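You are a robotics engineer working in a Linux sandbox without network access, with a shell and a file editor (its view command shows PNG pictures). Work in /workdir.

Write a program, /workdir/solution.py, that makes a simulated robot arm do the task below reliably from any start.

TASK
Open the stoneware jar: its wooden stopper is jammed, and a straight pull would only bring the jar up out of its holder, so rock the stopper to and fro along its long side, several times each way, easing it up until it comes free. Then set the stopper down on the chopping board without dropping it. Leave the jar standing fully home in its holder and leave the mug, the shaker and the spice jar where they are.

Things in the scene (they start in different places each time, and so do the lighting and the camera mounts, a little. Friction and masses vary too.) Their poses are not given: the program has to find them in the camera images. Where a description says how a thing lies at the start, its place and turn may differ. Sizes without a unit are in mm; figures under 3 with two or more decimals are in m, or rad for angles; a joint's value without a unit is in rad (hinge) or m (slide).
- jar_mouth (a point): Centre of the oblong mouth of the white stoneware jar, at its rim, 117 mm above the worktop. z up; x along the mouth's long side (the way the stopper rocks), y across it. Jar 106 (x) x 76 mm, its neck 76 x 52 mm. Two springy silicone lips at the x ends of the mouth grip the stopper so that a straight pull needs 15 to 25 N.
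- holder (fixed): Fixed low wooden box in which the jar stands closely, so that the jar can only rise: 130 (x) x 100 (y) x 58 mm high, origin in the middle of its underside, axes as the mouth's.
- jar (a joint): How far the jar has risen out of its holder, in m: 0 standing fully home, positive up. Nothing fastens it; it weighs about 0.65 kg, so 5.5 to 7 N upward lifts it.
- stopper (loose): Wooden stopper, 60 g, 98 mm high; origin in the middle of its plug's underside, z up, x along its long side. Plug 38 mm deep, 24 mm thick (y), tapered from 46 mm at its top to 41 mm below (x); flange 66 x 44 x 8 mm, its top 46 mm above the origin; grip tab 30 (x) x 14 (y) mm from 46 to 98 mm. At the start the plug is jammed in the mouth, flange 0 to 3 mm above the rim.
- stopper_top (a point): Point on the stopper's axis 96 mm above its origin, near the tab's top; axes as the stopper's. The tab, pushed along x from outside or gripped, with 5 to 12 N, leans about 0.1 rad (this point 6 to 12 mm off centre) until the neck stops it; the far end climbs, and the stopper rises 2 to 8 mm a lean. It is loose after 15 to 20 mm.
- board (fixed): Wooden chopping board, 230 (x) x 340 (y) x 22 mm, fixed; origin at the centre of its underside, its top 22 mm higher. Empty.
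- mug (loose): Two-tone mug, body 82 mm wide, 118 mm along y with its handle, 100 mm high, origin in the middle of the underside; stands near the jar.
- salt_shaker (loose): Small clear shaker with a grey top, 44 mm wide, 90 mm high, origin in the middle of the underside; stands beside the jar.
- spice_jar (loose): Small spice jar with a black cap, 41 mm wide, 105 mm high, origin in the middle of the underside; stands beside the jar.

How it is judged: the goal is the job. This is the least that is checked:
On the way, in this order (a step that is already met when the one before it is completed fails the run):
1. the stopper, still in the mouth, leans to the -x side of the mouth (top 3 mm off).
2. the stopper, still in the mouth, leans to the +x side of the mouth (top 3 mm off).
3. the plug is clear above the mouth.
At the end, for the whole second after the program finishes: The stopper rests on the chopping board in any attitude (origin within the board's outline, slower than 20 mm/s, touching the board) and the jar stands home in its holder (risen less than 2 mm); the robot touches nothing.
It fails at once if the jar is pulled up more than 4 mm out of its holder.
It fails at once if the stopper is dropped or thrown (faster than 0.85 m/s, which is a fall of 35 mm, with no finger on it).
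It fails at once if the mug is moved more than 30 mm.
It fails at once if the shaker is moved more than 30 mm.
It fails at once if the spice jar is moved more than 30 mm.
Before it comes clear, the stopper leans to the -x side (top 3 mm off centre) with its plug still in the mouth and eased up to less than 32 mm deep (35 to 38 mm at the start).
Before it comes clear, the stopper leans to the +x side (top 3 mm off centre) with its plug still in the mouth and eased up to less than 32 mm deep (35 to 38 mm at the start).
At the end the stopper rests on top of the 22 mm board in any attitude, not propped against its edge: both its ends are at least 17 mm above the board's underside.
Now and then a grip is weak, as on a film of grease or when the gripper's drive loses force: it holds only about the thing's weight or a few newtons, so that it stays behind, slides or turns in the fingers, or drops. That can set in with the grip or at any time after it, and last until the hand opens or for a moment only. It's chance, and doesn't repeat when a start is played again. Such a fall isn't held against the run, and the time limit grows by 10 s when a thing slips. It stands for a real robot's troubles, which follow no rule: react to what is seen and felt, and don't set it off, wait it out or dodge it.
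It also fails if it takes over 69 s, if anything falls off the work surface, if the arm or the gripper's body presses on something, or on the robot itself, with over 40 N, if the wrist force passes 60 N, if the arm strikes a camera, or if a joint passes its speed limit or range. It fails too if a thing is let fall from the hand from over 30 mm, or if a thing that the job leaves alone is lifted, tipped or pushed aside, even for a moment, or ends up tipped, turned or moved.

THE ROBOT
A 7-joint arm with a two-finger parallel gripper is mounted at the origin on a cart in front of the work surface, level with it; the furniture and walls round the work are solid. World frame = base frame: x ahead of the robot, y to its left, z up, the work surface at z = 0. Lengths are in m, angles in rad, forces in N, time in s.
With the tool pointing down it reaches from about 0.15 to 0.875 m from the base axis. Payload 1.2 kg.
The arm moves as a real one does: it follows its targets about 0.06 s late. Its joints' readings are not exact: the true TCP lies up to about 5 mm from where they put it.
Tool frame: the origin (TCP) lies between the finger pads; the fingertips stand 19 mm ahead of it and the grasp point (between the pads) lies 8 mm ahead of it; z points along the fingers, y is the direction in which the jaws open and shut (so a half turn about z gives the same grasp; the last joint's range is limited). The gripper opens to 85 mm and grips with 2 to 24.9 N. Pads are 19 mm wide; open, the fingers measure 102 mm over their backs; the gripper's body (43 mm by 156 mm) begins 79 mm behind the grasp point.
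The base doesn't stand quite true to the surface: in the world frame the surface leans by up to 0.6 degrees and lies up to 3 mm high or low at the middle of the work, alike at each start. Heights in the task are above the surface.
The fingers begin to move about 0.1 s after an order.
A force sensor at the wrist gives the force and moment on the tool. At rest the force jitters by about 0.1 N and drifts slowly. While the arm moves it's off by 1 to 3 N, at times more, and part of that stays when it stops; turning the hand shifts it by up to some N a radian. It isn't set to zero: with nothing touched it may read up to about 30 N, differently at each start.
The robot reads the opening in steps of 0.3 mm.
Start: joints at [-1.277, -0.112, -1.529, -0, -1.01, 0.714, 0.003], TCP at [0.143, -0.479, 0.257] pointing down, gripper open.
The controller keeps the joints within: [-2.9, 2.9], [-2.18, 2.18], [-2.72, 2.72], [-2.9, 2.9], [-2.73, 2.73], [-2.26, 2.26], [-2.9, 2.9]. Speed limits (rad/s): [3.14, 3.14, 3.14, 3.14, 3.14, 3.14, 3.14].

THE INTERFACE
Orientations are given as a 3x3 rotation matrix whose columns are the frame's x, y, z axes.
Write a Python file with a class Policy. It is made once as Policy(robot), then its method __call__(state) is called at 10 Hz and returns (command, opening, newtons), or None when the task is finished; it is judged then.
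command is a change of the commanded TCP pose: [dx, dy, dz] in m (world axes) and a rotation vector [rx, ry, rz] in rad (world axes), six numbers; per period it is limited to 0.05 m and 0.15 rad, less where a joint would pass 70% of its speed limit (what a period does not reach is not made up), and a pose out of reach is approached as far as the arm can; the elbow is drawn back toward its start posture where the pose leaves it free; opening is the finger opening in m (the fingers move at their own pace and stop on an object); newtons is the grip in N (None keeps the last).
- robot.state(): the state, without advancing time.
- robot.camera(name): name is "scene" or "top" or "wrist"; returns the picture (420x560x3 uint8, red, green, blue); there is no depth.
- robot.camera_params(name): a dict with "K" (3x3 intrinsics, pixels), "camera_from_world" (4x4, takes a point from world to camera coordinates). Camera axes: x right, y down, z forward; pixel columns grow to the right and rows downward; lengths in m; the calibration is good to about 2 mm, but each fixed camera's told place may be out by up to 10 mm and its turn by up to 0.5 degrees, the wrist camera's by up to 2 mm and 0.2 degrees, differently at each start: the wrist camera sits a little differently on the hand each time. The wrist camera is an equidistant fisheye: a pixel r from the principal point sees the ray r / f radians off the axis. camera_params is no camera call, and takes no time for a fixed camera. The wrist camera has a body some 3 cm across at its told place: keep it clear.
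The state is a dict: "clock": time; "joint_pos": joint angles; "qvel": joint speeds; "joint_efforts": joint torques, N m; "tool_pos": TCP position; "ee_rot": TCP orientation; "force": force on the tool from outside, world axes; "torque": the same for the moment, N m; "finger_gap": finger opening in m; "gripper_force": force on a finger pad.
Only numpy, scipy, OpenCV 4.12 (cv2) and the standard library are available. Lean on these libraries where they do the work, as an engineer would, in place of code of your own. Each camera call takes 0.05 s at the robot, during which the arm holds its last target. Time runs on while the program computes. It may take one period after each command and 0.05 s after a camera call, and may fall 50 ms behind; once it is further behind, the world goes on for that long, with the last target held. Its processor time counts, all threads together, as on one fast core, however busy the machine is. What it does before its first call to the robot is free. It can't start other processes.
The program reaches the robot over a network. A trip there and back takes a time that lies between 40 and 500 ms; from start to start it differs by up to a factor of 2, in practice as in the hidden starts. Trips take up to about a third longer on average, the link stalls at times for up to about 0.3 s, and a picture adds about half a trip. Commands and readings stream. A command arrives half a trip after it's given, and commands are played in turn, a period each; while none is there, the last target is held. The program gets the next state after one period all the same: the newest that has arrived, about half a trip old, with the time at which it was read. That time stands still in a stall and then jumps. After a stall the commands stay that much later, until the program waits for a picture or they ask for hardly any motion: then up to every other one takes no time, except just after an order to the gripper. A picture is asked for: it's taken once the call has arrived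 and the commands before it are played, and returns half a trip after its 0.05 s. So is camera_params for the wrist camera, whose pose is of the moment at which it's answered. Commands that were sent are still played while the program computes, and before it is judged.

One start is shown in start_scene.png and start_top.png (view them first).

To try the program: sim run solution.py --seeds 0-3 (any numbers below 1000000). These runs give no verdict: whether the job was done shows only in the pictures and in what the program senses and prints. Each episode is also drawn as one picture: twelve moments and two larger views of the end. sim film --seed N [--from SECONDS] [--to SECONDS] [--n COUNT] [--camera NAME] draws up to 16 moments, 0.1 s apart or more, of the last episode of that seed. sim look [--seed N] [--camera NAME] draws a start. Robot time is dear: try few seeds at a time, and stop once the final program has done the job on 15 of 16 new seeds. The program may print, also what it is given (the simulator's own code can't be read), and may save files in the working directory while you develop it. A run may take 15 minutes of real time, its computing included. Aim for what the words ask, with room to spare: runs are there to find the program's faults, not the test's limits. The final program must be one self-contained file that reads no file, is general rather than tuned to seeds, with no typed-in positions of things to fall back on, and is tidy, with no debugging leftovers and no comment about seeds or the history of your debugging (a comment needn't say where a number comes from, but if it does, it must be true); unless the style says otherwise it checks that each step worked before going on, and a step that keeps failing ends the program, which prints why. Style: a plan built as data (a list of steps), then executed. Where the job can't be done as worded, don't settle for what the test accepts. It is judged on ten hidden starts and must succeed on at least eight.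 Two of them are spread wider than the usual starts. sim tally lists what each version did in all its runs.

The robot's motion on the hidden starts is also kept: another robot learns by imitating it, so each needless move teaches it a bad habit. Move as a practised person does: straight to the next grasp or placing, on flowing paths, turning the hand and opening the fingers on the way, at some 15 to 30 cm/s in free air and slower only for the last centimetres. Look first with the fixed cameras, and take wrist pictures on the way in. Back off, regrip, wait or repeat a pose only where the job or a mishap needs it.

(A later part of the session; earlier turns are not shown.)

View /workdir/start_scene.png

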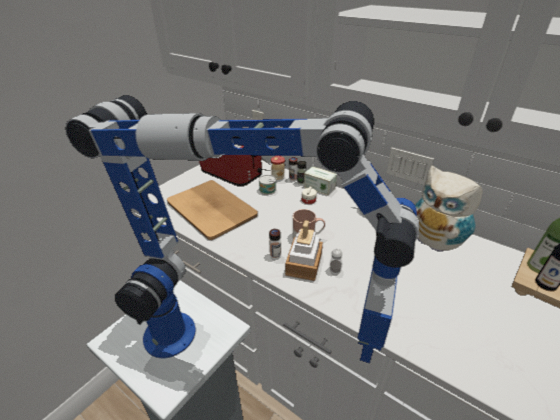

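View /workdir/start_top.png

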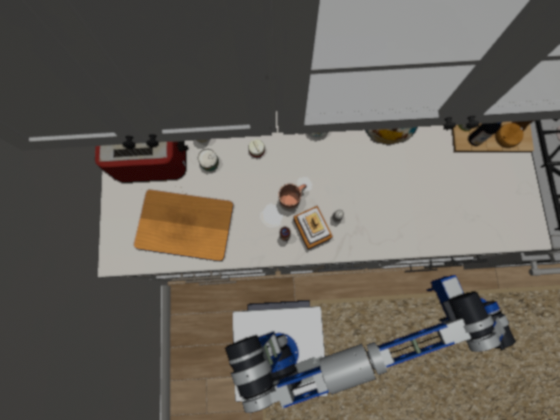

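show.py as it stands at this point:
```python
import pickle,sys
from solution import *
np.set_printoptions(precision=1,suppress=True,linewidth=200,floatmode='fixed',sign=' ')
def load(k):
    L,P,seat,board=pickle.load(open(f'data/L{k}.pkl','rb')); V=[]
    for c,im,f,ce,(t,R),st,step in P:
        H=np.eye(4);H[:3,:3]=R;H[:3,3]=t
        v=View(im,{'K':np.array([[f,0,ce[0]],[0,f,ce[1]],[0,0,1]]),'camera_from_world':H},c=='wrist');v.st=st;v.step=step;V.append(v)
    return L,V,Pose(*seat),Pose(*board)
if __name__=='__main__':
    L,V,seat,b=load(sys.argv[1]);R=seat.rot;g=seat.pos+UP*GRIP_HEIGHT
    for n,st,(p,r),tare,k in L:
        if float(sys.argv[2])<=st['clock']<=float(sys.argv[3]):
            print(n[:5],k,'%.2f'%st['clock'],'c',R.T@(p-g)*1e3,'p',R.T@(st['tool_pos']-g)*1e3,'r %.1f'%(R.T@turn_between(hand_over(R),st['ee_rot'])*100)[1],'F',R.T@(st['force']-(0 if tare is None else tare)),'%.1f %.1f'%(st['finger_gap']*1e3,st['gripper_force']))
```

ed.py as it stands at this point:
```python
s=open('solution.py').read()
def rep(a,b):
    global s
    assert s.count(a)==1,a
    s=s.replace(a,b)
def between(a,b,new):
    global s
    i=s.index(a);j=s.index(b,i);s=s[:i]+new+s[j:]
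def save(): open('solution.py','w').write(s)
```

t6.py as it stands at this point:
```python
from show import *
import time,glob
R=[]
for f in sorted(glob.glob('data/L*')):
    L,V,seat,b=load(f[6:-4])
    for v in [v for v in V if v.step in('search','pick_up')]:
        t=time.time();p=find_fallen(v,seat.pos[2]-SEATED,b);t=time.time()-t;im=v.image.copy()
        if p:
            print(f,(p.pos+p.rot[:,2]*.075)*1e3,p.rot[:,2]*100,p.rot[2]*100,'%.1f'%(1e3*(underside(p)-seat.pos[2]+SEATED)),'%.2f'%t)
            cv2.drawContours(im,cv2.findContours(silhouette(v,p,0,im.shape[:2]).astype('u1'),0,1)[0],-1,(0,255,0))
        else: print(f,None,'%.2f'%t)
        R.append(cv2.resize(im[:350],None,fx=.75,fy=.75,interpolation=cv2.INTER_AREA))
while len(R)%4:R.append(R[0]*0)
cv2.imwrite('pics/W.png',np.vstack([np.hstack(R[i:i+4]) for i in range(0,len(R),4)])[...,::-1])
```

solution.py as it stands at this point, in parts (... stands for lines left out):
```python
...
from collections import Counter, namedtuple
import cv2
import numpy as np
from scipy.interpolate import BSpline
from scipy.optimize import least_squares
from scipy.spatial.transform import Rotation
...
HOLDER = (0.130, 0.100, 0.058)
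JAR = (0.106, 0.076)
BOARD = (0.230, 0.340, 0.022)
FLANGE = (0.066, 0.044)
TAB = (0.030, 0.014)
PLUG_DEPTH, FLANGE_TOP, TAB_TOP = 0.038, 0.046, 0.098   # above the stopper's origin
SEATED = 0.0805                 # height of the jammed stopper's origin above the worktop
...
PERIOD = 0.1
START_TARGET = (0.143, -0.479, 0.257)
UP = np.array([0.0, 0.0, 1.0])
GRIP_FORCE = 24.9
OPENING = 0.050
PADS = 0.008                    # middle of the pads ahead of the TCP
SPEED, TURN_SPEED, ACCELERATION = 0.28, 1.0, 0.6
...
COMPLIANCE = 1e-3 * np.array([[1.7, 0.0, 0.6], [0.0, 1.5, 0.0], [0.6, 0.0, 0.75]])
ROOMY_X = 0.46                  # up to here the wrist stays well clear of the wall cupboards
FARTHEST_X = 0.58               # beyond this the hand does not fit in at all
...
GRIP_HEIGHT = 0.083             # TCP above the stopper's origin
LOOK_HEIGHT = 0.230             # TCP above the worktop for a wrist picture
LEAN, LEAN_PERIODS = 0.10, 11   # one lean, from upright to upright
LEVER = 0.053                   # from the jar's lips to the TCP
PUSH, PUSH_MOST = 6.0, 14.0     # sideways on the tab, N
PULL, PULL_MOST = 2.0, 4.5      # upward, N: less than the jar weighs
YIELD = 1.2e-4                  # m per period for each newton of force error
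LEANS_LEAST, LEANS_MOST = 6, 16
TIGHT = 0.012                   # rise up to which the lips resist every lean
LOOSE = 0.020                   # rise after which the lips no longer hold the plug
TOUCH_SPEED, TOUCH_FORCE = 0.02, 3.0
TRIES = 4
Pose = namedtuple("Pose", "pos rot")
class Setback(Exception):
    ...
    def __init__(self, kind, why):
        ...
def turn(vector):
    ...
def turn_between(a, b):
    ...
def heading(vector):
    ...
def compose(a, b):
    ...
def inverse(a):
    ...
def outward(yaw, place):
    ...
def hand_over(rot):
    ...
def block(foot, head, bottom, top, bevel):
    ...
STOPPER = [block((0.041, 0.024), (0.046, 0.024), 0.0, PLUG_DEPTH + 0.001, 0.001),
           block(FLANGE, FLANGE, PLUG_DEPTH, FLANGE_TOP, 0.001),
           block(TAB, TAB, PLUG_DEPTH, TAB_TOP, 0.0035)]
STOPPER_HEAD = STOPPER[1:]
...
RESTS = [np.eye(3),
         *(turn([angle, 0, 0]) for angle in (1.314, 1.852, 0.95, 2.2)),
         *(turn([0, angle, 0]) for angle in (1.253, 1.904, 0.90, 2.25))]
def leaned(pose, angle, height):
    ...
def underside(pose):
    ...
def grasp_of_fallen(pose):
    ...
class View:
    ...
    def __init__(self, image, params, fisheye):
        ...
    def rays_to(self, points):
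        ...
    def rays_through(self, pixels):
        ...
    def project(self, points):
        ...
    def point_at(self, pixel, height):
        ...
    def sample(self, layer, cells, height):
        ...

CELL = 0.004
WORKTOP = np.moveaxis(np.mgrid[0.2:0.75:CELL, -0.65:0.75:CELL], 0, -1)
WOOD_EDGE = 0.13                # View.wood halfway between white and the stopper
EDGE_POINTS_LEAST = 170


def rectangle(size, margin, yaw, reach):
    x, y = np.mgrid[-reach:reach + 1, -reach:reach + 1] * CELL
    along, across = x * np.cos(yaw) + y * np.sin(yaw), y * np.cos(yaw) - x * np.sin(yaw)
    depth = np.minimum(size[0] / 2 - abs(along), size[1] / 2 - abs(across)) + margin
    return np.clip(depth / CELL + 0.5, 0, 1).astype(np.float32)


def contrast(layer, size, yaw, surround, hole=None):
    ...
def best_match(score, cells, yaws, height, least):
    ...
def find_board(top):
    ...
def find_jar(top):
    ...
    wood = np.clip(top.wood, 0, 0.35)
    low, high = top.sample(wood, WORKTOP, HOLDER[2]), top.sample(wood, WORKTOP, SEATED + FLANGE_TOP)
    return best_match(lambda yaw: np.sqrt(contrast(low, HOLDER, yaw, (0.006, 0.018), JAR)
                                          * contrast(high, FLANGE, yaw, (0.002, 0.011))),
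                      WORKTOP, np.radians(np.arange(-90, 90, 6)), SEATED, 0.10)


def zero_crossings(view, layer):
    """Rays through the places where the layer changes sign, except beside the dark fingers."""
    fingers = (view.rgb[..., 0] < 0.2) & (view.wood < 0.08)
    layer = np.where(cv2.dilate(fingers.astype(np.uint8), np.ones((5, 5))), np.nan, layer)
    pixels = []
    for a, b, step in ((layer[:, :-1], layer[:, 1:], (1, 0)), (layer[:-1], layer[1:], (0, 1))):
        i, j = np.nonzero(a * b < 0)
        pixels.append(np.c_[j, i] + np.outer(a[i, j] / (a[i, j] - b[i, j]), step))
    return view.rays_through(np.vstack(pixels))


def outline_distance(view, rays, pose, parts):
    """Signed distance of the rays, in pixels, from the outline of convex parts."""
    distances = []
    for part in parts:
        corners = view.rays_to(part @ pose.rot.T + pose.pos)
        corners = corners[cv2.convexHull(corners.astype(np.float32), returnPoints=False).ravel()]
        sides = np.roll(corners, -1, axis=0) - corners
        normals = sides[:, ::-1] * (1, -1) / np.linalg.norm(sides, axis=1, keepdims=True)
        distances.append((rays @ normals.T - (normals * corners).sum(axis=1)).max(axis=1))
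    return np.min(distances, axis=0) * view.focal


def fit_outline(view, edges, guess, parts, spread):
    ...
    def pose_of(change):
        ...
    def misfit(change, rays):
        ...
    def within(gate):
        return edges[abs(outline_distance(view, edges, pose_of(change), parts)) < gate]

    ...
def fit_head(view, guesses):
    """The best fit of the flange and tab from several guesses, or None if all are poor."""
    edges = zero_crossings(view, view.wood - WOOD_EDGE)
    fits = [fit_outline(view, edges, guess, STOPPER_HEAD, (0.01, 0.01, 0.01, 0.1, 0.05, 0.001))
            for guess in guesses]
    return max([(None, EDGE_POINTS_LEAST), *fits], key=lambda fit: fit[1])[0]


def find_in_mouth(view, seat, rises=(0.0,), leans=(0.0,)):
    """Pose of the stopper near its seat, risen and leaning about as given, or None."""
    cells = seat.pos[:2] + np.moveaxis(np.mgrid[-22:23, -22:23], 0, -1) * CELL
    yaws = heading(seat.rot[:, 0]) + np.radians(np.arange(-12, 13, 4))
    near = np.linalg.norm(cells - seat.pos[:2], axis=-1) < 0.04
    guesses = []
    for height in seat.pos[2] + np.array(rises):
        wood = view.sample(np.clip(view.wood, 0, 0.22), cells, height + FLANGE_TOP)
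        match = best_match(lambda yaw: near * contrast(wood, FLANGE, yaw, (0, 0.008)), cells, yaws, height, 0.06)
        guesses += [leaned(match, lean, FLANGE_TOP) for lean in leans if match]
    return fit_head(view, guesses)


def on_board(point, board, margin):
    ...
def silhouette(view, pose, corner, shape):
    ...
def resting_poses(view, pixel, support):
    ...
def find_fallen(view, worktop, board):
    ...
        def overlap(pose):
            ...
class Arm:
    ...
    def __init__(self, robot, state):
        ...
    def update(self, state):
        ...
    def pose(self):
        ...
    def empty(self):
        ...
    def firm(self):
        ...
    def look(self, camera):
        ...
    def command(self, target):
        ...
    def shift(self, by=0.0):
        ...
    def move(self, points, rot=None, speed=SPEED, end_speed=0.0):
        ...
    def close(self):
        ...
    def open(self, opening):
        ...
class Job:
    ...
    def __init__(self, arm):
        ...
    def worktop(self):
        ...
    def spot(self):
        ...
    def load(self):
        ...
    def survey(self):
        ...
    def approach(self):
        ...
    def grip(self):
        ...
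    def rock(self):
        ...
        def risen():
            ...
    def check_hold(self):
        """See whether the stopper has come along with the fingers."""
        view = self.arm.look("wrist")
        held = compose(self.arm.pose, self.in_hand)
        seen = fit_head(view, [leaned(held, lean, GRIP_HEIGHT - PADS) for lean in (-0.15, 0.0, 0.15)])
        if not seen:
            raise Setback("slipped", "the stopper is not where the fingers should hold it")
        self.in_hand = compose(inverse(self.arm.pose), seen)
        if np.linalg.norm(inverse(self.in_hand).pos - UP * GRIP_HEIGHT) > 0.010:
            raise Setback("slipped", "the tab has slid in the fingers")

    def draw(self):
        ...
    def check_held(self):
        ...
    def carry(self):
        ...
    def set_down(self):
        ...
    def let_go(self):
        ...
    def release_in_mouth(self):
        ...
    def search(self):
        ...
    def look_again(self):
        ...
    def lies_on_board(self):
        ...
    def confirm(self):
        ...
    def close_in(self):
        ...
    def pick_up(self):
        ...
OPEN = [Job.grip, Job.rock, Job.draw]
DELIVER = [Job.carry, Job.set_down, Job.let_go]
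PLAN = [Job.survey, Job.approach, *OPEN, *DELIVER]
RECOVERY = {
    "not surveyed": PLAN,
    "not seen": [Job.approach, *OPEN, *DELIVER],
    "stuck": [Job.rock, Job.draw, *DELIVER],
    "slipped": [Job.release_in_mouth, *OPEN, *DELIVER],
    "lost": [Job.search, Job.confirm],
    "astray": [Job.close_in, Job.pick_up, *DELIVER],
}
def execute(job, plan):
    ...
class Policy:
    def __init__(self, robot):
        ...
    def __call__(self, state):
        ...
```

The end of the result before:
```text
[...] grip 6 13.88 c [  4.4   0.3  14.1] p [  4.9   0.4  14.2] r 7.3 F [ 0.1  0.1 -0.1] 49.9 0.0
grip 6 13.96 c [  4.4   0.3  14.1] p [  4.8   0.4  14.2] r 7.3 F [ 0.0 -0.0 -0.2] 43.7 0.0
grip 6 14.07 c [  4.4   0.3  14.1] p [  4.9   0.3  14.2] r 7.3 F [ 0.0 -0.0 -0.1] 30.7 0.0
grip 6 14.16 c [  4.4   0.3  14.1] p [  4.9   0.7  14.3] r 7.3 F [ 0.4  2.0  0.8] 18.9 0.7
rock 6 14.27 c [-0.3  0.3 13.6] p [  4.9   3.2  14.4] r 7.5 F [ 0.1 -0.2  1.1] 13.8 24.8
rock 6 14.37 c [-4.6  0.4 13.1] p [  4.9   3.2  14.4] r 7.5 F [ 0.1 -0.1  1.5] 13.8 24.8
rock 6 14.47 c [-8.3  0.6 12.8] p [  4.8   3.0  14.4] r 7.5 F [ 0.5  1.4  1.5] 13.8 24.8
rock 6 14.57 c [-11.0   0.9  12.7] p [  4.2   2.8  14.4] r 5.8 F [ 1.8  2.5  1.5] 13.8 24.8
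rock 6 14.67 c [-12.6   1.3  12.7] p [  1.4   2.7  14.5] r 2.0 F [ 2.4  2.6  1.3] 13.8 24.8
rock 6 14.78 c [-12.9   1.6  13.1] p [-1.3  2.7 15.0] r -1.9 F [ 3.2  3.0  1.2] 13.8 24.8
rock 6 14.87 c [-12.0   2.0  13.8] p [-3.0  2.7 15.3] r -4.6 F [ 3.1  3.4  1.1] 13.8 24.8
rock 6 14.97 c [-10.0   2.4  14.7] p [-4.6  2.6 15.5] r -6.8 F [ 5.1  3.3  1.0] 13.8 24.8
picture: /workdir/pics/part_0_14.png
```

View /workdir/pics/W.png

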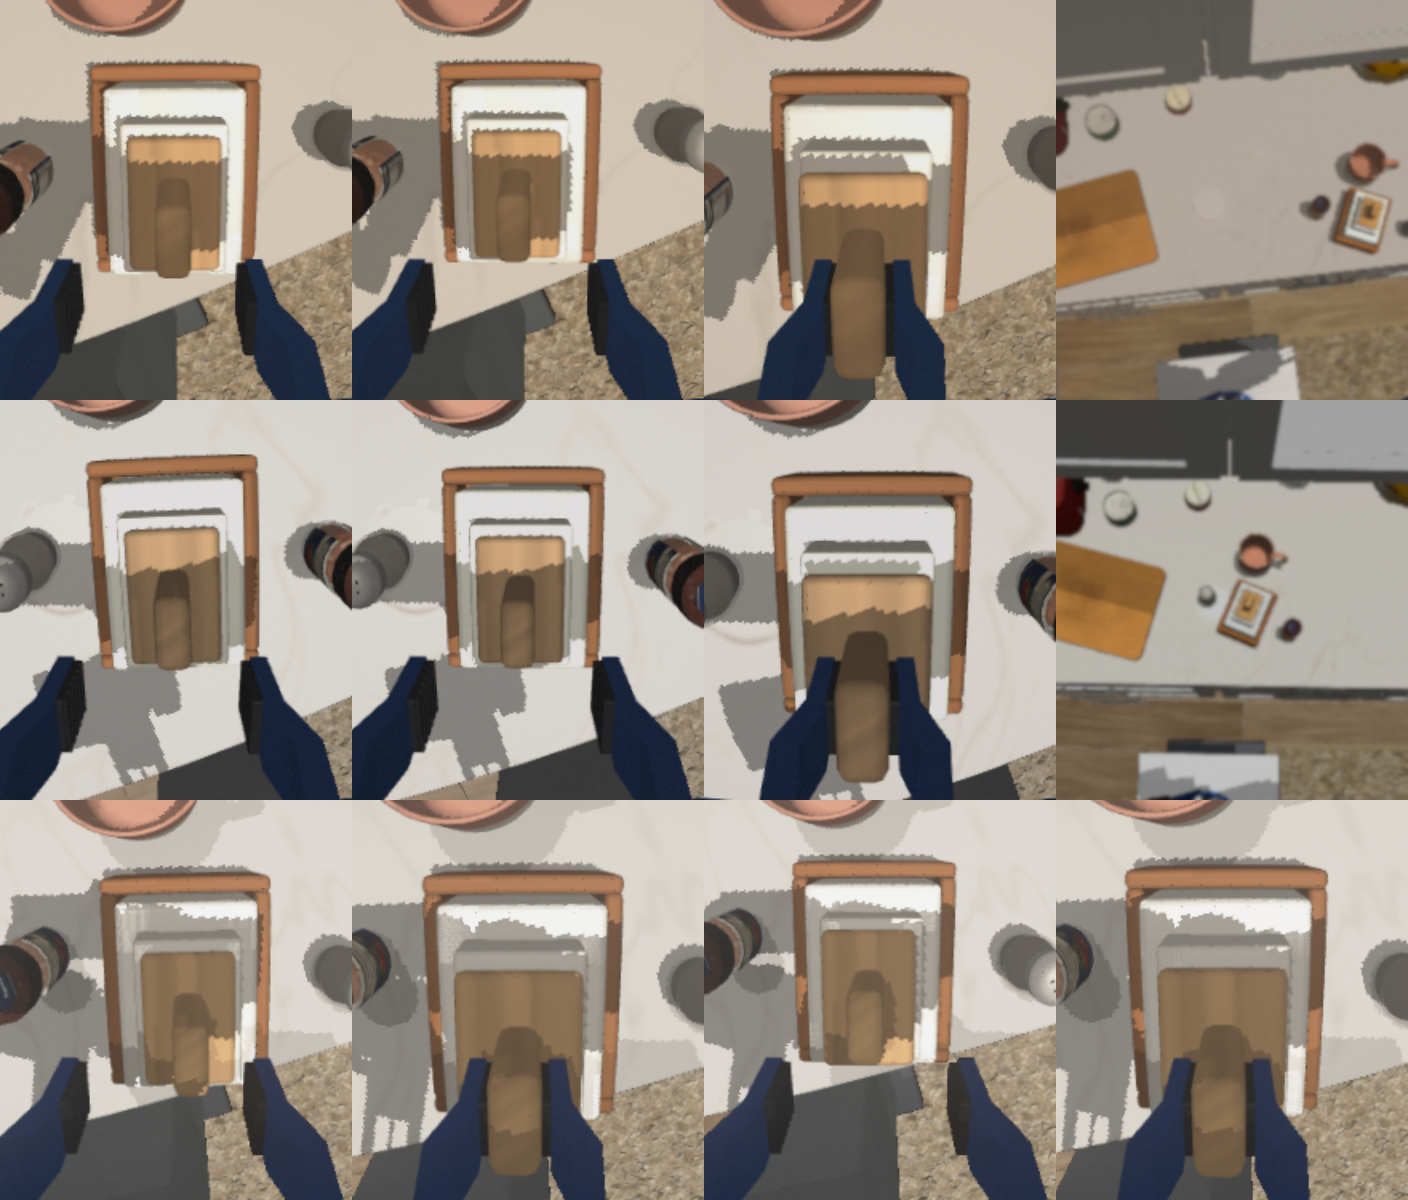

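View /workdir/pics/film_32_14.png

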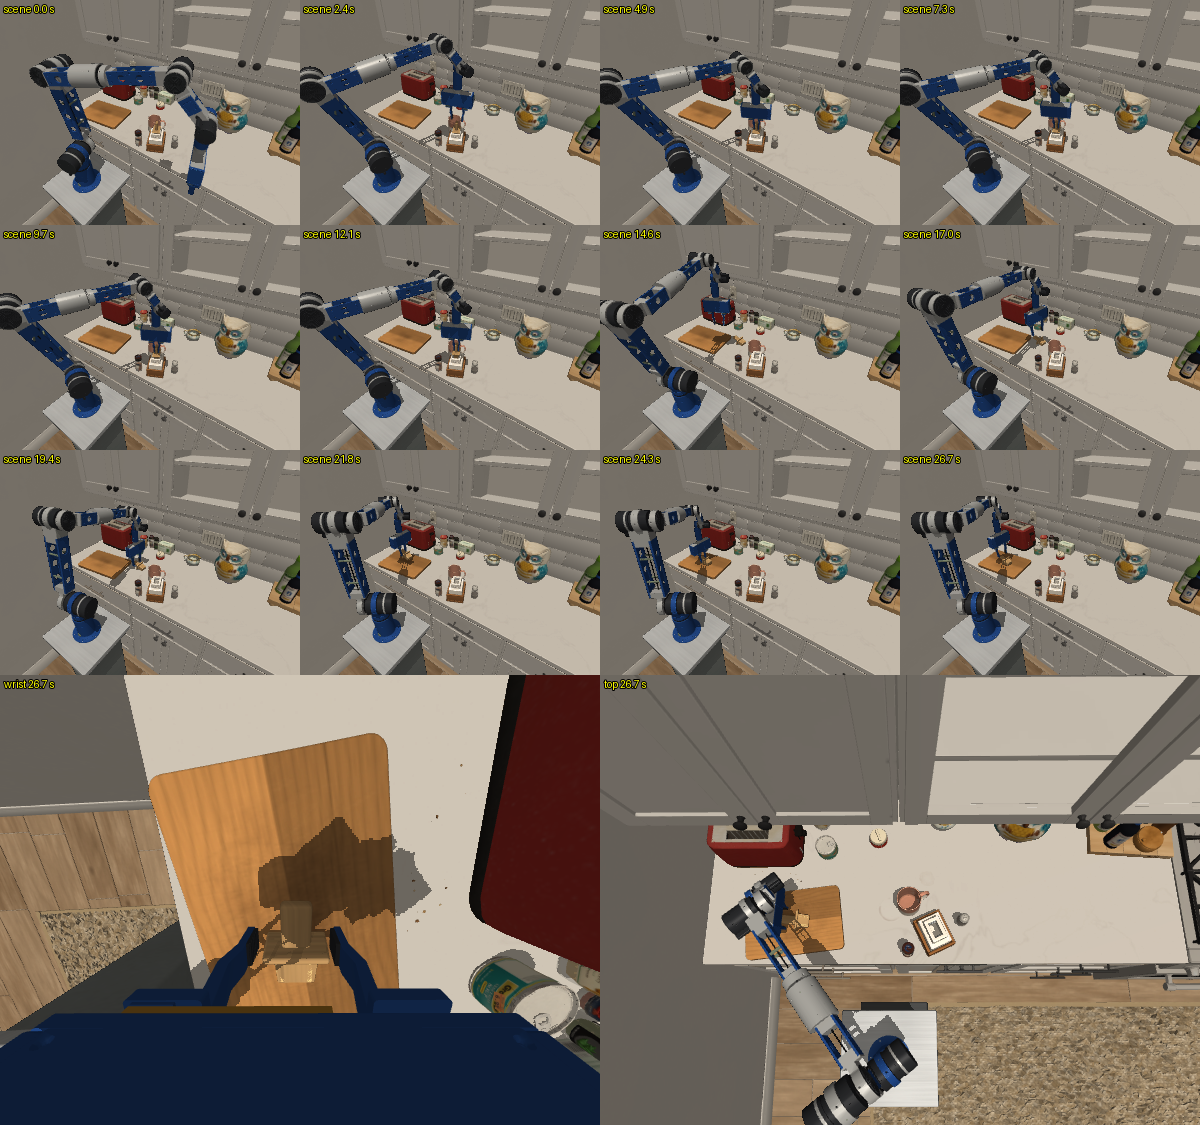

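```bash
cd /workdir; mv old/L* data/; cat > t7.py <<'E'
from show import *
import glob
R=[]
for f in sorted(glob.glob('data/L*')):
    L,V,seat,b=load(f[6:-4])
    for v in [v for v in V if v.step=='rock']:
        H=Pose(v.st['tool_pos'],v.st['ee_rot']);e=zero_crossings(v,v.wood-WOOD_EDGE)
        g=compose(H,inverse(Pose(UP*GRIP_HEIGHT,hand_over(np.eye(3)))));o=f;F=[]
        for l in(-.15,0,.15):
            q,m=fit_outline(v,e,leaned(g,l,.075),STOPPER_HEAD,(0.01, 0.01, 0.01, 0.1, 0.05,.001));h=compose(inverse(q),H);F.append((m,q))
            o+=' | %s %.0f %d'%(h.pos*1e3,np.degrees(h.rot[2,0]),m)
        print(o);q=max(F,key=lambda a:a[0])[1]
        im=cv2.resize(v.image,None,fx=2,fy=2)
        cv2.drawContours(im,[c*2 for c in cv2.findContours(silhouette(v,q,0,(420,560)).astype('u1'),0,1)[0]],-1,(0,255,0))
        r=np.linalg.norm(e,axis=1,keepdims=True);px=np.round((v.centre+v.focal*e*np.arctan(r)/r)*2).astype(int);im[px[:,1],px[:,0]]=(255,0,0)
        R.append(im[300:680,410:690])
R=R[:24]
while len(R)%6:R.append(R[0]*0)
cv2.imwrite('pics/W.png',np.vstack([np.hstack(R[i:i+6]) for i in range(0,len(R),6)])[...,::-1])
E
python3 t7.py
```

View /workdir/pics/W.png

```text
data/L1136.pkl | [-10.5   0.6  67.9] -2 222 | [-6.1  0.5 67.1] -13 234 | [-5.8  0.6 68.2] -13 221
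data/L1556.pkl | [-6.6  2.2 77.6] 12 233 | [-0.5  2.2 82.7] -4 319 | [-1.2  2.2 81.5] -5 313
data/L21.pkl | [-0.5  0.1 81.0] -4 299 | [-0.5  0.1 81.0] -4 299 | [-0.5  0.1 81.0] -4 299
data/L358.pkl | [-12.4   1.2  63.3] -4 220 | [-6.8  0.4 62.8] -16 224 | [-0.8  2.1 81.6] -7 283
data/L4393.pkl | [-11.2   1.7  70.8] 10 164 | [-8.2  1.2 61.3] -12 251 | [-1.2  2.1 79.1] -2 303
data/L4561.pkl | [-11.6   0.3  66.7] -2 220 | [-7.7  0.4 65.4] -12 252 | [-1.4  0.9 81.6] -4 285
data/L516.pkl | [-13.1   2.2  70.9] 10 168 | [-7.4  1.8 65.8] -13 210 | [-6.9  2.0 67.6] -12 207
data/L516.pkl | [-15.2   1.6  66.7] 7 201 | [-8.5  1.5 61.5] -13 262 | [-1.0  2.5 81.5] -2 308
data/L5394.pkl | [-12.0   1.0  66.5] -0 213 | [-0.9  1.9 80.9] -5 310 | [-0.5  2.0 81.6] -5 310
data/L5852.pkl | [-1.1  1.5 84.5] 6 309 | [-5.8  1.5 83.1] -1 345 | [-5.6  1.5 83.4] -1 342
data/L5852.pkl | [  8.4   1.4  89.1] 13 239 | [  6.1   1.5  89.5] 1 308 | [  5.4   1.5  88.8] 0 308
data/L5852.pkl | [-4.6  1.6 79.6] 15 219 | [-0.9  1.5 81.9] -3 332 | [-1.4  1.6 81.2] -4 328
data/L6100.pkl | [-5.0  1.1 77.3] 16 160 | [-0.1  1.3 79.9] -4 295 | [-0.1  1.3 79.8] -4 295
data/L6364.pkl | [  2.8   2.0  83.9] 10 230 | [  2.6   2.0  84.2] -2 329 | [  0.9   2.1  81.9] -4 378
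```

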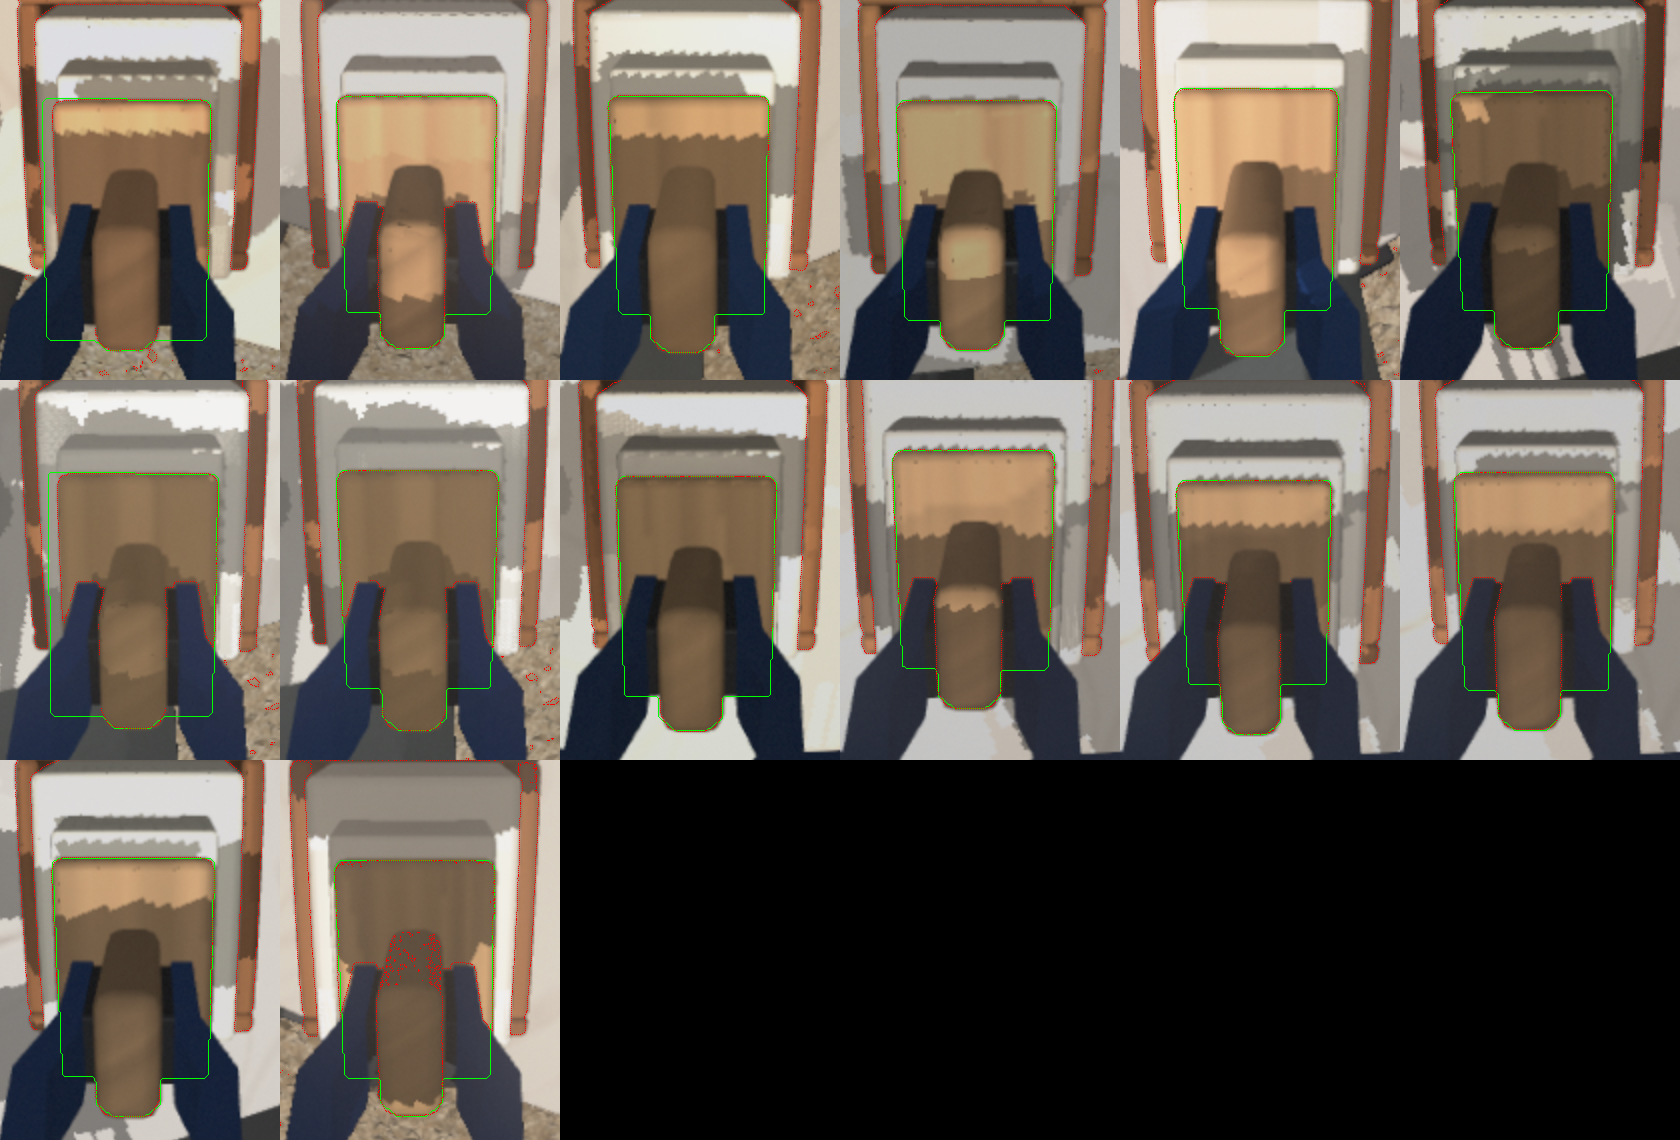

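```bash
cd /workdir; python3 - <<'E'
from ed import *
between("def zero_crossings","def outline_distance",'''def zero_crossings(view, layer):
    """Edges of the layer's positive regions, except beside the dark blue fingers.

    Returns the rays through the edge points, and those one pixel further out."""
    fingers = (view.rgb[..., 0] < 0.3) & (view.wood < 0.0)
    usable = cv2.dilate(fingers.astype(np.uint8), np.ones((5, 5))) == 0
    slope = np.dstack([cv2.Sobel(layer, -1, 1, 0, ksize=5), cv2.Sobel(layer, -1, 0, 1, ksize=5)])
    edges = []
    for a, b, step in ((layer[:, :-1], layer[:, 1:], (1, 0)), (layer[:-1], layer[1:], (0, 1))):
        i, j = np.nonzero((a * b < 0) & usable[:a.shape[0], :a.shape[1]])
        pixels = np.c_[j, i] + np.outer(a[i, j] / (a[i, j] - b[i, j]), step)
        inward = slope[i, j] / (np.linalg.norm(slope[i, j], axis=1, keepdims=True) + 1e-9)
        edges.append([pixels, pixels - inward])
    return view.rays_through(np.concatenate(edges, axis=1))


''')
rep('''        return edges[abs(outline_distance(view, edges, pose_of(change), parts)) < gate]
''','''        on, beyond = (outline_distance(view, rays, pose_of(change), parts) for rays in edges)
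        return edges[0][(abs(on) < gate) & (beyond - on > 0.7)]
''')
rep('''    edges = zero_crossings(view, view.wood - WOOD_EDGE)
''','''    flange = guesses[0].pos + guesses[0].rot[:, 2] * FLANGE_TOP
    level = np.median(view.sample(view.wood, grid_round(flange, 5), flange[2]))
    edges = zero_crossings(view, view.wood - np.clip(0.55 * level, 0.07, WOOD_EDGE))
''')
rep("    cells = seat.pos[:2] + np.moveaxis(np.mgrid[-22:23, -22:23], 0, -1) * CELL\n","    cells = grid_round(seat.pos, 22)\n")
rep("def rectangle(",'''def grid_round(point, reach):
    return point[:2] + np.moveaxis(np.mgrid[-reach:reach + 1, -reach:reach + 1], 0, -1) * CELL


def rectangle(''')
rep("    return fit_head(view, guesses)\n","    return fit_head(view, guesses) if guesses else None\n")
rep('''        self.in_hand = compose(inverse(self.arm.pose), seen)
        if np.linalg.norm(inverse(self.in_hand).pos - UP * GRIP_HEIGHT) > 0.010:
            raise Setback("slipped", "the tab has slid in the fingers")
''','''        hand = compose(inverse(seen), self.arm.pose)
        if np.linalg.norm(hand.pos - UP * GRIP_HEIGHT) > 0.010 or abs(hand.rot[0, 2]) > 0.22:
            raise Setback("slipped", "the tab has slid or turned in the fingers")
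        self.in_hand = inverse(hand)
''')
save()
E
sed -i 's/v.wood-WOOD_EDGE/v.wood-.11/' t7.py; python3 t7.py; python3 t6.py
```

View /workdir/pics/W.png

```text
data/L1136.pkl | [-0.8  1.1 81.1] -6 282 | [-0.8  1.1 81.1] -6 283 | [-0.8  1.1 81.0] -6 283
data/L1556.pkl | [-1.9  2.2 81.4] 3 228 | [-1.9  2.3 80.1] -6 300 | [-1.9  2.3 80.1] -6 300
data/L21.pkl | [-0.9  0.2 80.2] -4 295 | [-0.9  0.2 80.2] -4 295 | [-1.0  0.2 80.1] -4 295
data/L358.pkl | [-1.0  2.1 81.1] -7 286 | [-1.0  2.1 81.1] -7 286 | [-1.0  2.1 81.0] -7 286
data/L4393.pkl | [-1.6  2.2 78.6] -2 294 | [-1.6  2.2 78.6] -2 294 | [-1.6  2.2 78.5] -2 294
data/L4561.pkl | [-1.7  1.0 80.9] -4 288 | [-1.7  1.0 80.9] -4 288 | [-1.8  1.0 80.8] -4 288
data/L516.pkl | [-2.2  2.6 79.9] -5 292 | [-2.2  2.6 79.9] -5 292 | [-2.2  2.6 79.8] -5 292
data/L516.pkl | [-1.4  2.6 80.6] -3 294 | [-1.4  2.6 80.6] -3 294 | [-1.4  2.6 80.6] -3 293
data/L5394.pkl | [-1.0  2.1 80.8] -5 284 | [-1.0  2.1 80.8] -5 284 | [-1.0  2.1 80.8] -5 284
data/L5852.pkl | [-6.5  1.5 81.8] -2 317 | [-6.5  1.5 81.8] -2 317 | [-6.5  1.5 81.8] -2 316
data/L5852.pkl | [  5.4   1.5  87.8] 4 216 | [  4.4   1.5  87.4] -1 306 | [  4.3   1.5  87.4] -1 306
data/L5852.pkl | [-1.8  1.6 81.2] 2 214 | [-1.9  1.6 80.2] -4 295 | [-2.0  1.6 80.1] -4 295
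data/L6100.pkl | [-0.5  1.3 79.0] -4 295 | [-0.5  1.3 79.0] -4 295 | [-0.5  1.3 79.0] -4 295
data/L6364.pkl | [  0.2   2.1  80.5] -1 247 | [-0.1  2.2 79.7] -5 321 | [-0.2  2.2 79.6] -5 323
data/L1136.pkl [ 565.6  291.0   31.6] [ 86.3  31.9 -39.3] [-92.0   0.1 -39.3] 9.3 0.38
data/L1136.pkl [ 567.8  291.8   33.3] [ 87.4  32.2 -36.3] [-93.2   0.1 -36.3] 11.4 0.39
data/L1136.pkl [ 564.7  296.1   43.0] [ 86.5  34.1 -36.8] [-93.0  -1.5 -36.8] 21.0 0.21
data/L1136.pkl None 0.01
data/L1556.pkl [ 456.1  316.2   51.8] [  0.6  97.0  24.2] [-0.0 97.0 24.2] 21.9 0.46
data/L1556.pkl [ 456.9  317.0   51.7] [  0.7  96.8  25.1] [-0.1 96.8 25.1] 21.5 0.64
data/L1556.pkl [ 454.5  325.1   51.6] [  0.2  97.3  23.1] [  0.1  97.3  23.1] 22.0 0.26
data/L1556.pkl None 0.04
data/L358.pkl [ 606.6  387.2   23.3] [ 69.2 -15.3 -70.5] [-70.9  -1.4 -70.5] -2.7 0.22
data/L358.pkl [ 565.7  397.5   65.5] [-69.0  23.0  68.6] [-72.4   6.4  68.6] -2.4 0.21
data/L358.pkl [ 606.1  393.7   23.0] [ 68.7 -13.0 -71.5] [-69.9   0.0 -71.5] -3.1 0.20
data/L358.pkl None 0.13
data/L4393.pkl [502.1 -58.9  38.0] [ 54.4 -78.1  30.7] [-95.1  -3.4  30.7] -0.7 0.55
data/L4561.pkl [ 549.1  288.7   50.3] [ 76.7  59.3  24.4] [  0.1  97.0  24.4] 23.1 0.23
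data/L4561.pkl [ 548.0  293.0   49.5] [ 76.3  59.6  24.9] [  0.1  96.9  24.9] 22.2 0.20
data/L4561.pkl [ 546.5  294.6   48.5] [ 76.1  61.2  21.4] [  0.1  97.7  21.4] 22.2 0.58
data/L4561.pkl [ 545.2  301.0   48.9] [ 74.9  62.0  23.4] [  7.9  96.9  23.4] 19.6 0.21
data/L5394.pkl [ 575.8  162.4   40.2] [ 90.0 -21.6 -37.8] [-92.6  -0.6 -37.8] 20.6 0.39
data/L5394.pkl [ 576.3  163.3   27.8] [ 87.6 -20.5 -43.7] [-89.9  -0.9 -43.7] 7.4 0.38
data/L5394.pkl [ 576.5  172.7   29.2] [ 89.8 -20.5 -39.0] [-91.3 -12.2 -39.0] 9.2 0.24
data/L5394.pkl [ 572.8  192.9   21.5] [ 90.6 -33.0 -26.6] [-96.4   0.0 -26.6] -0.7 0.38
data/L5852.pkl [ 488.3  137.7   60.0] [  2.6 -46.1  88.7] [-3.8 46.0 88.7] -10.6 0.57
data/L5852.pkl [ 494.2   80.6   22.7] [  2.9 -96.3  26.7] [-0.1 96.4 26.7] -6.9 0.59
data/L5852.pkl [ 493.5   94.3   27.1] [  3.3 -96.6  25.8] [-0.2 96.6 25.8] -1.9 0.67
data/L5852.pkl [ 491.4  100.1   28.8] [  4.4 -96.6  25.6] [-0.1 96.7 25.6] -0.1 0.55
data/L6364.pkl [ 560.3  117.3   10.0] [  9.0  95.7 -27.6] [ -0.1  96.1 -27.6] -0.1 0.24
```

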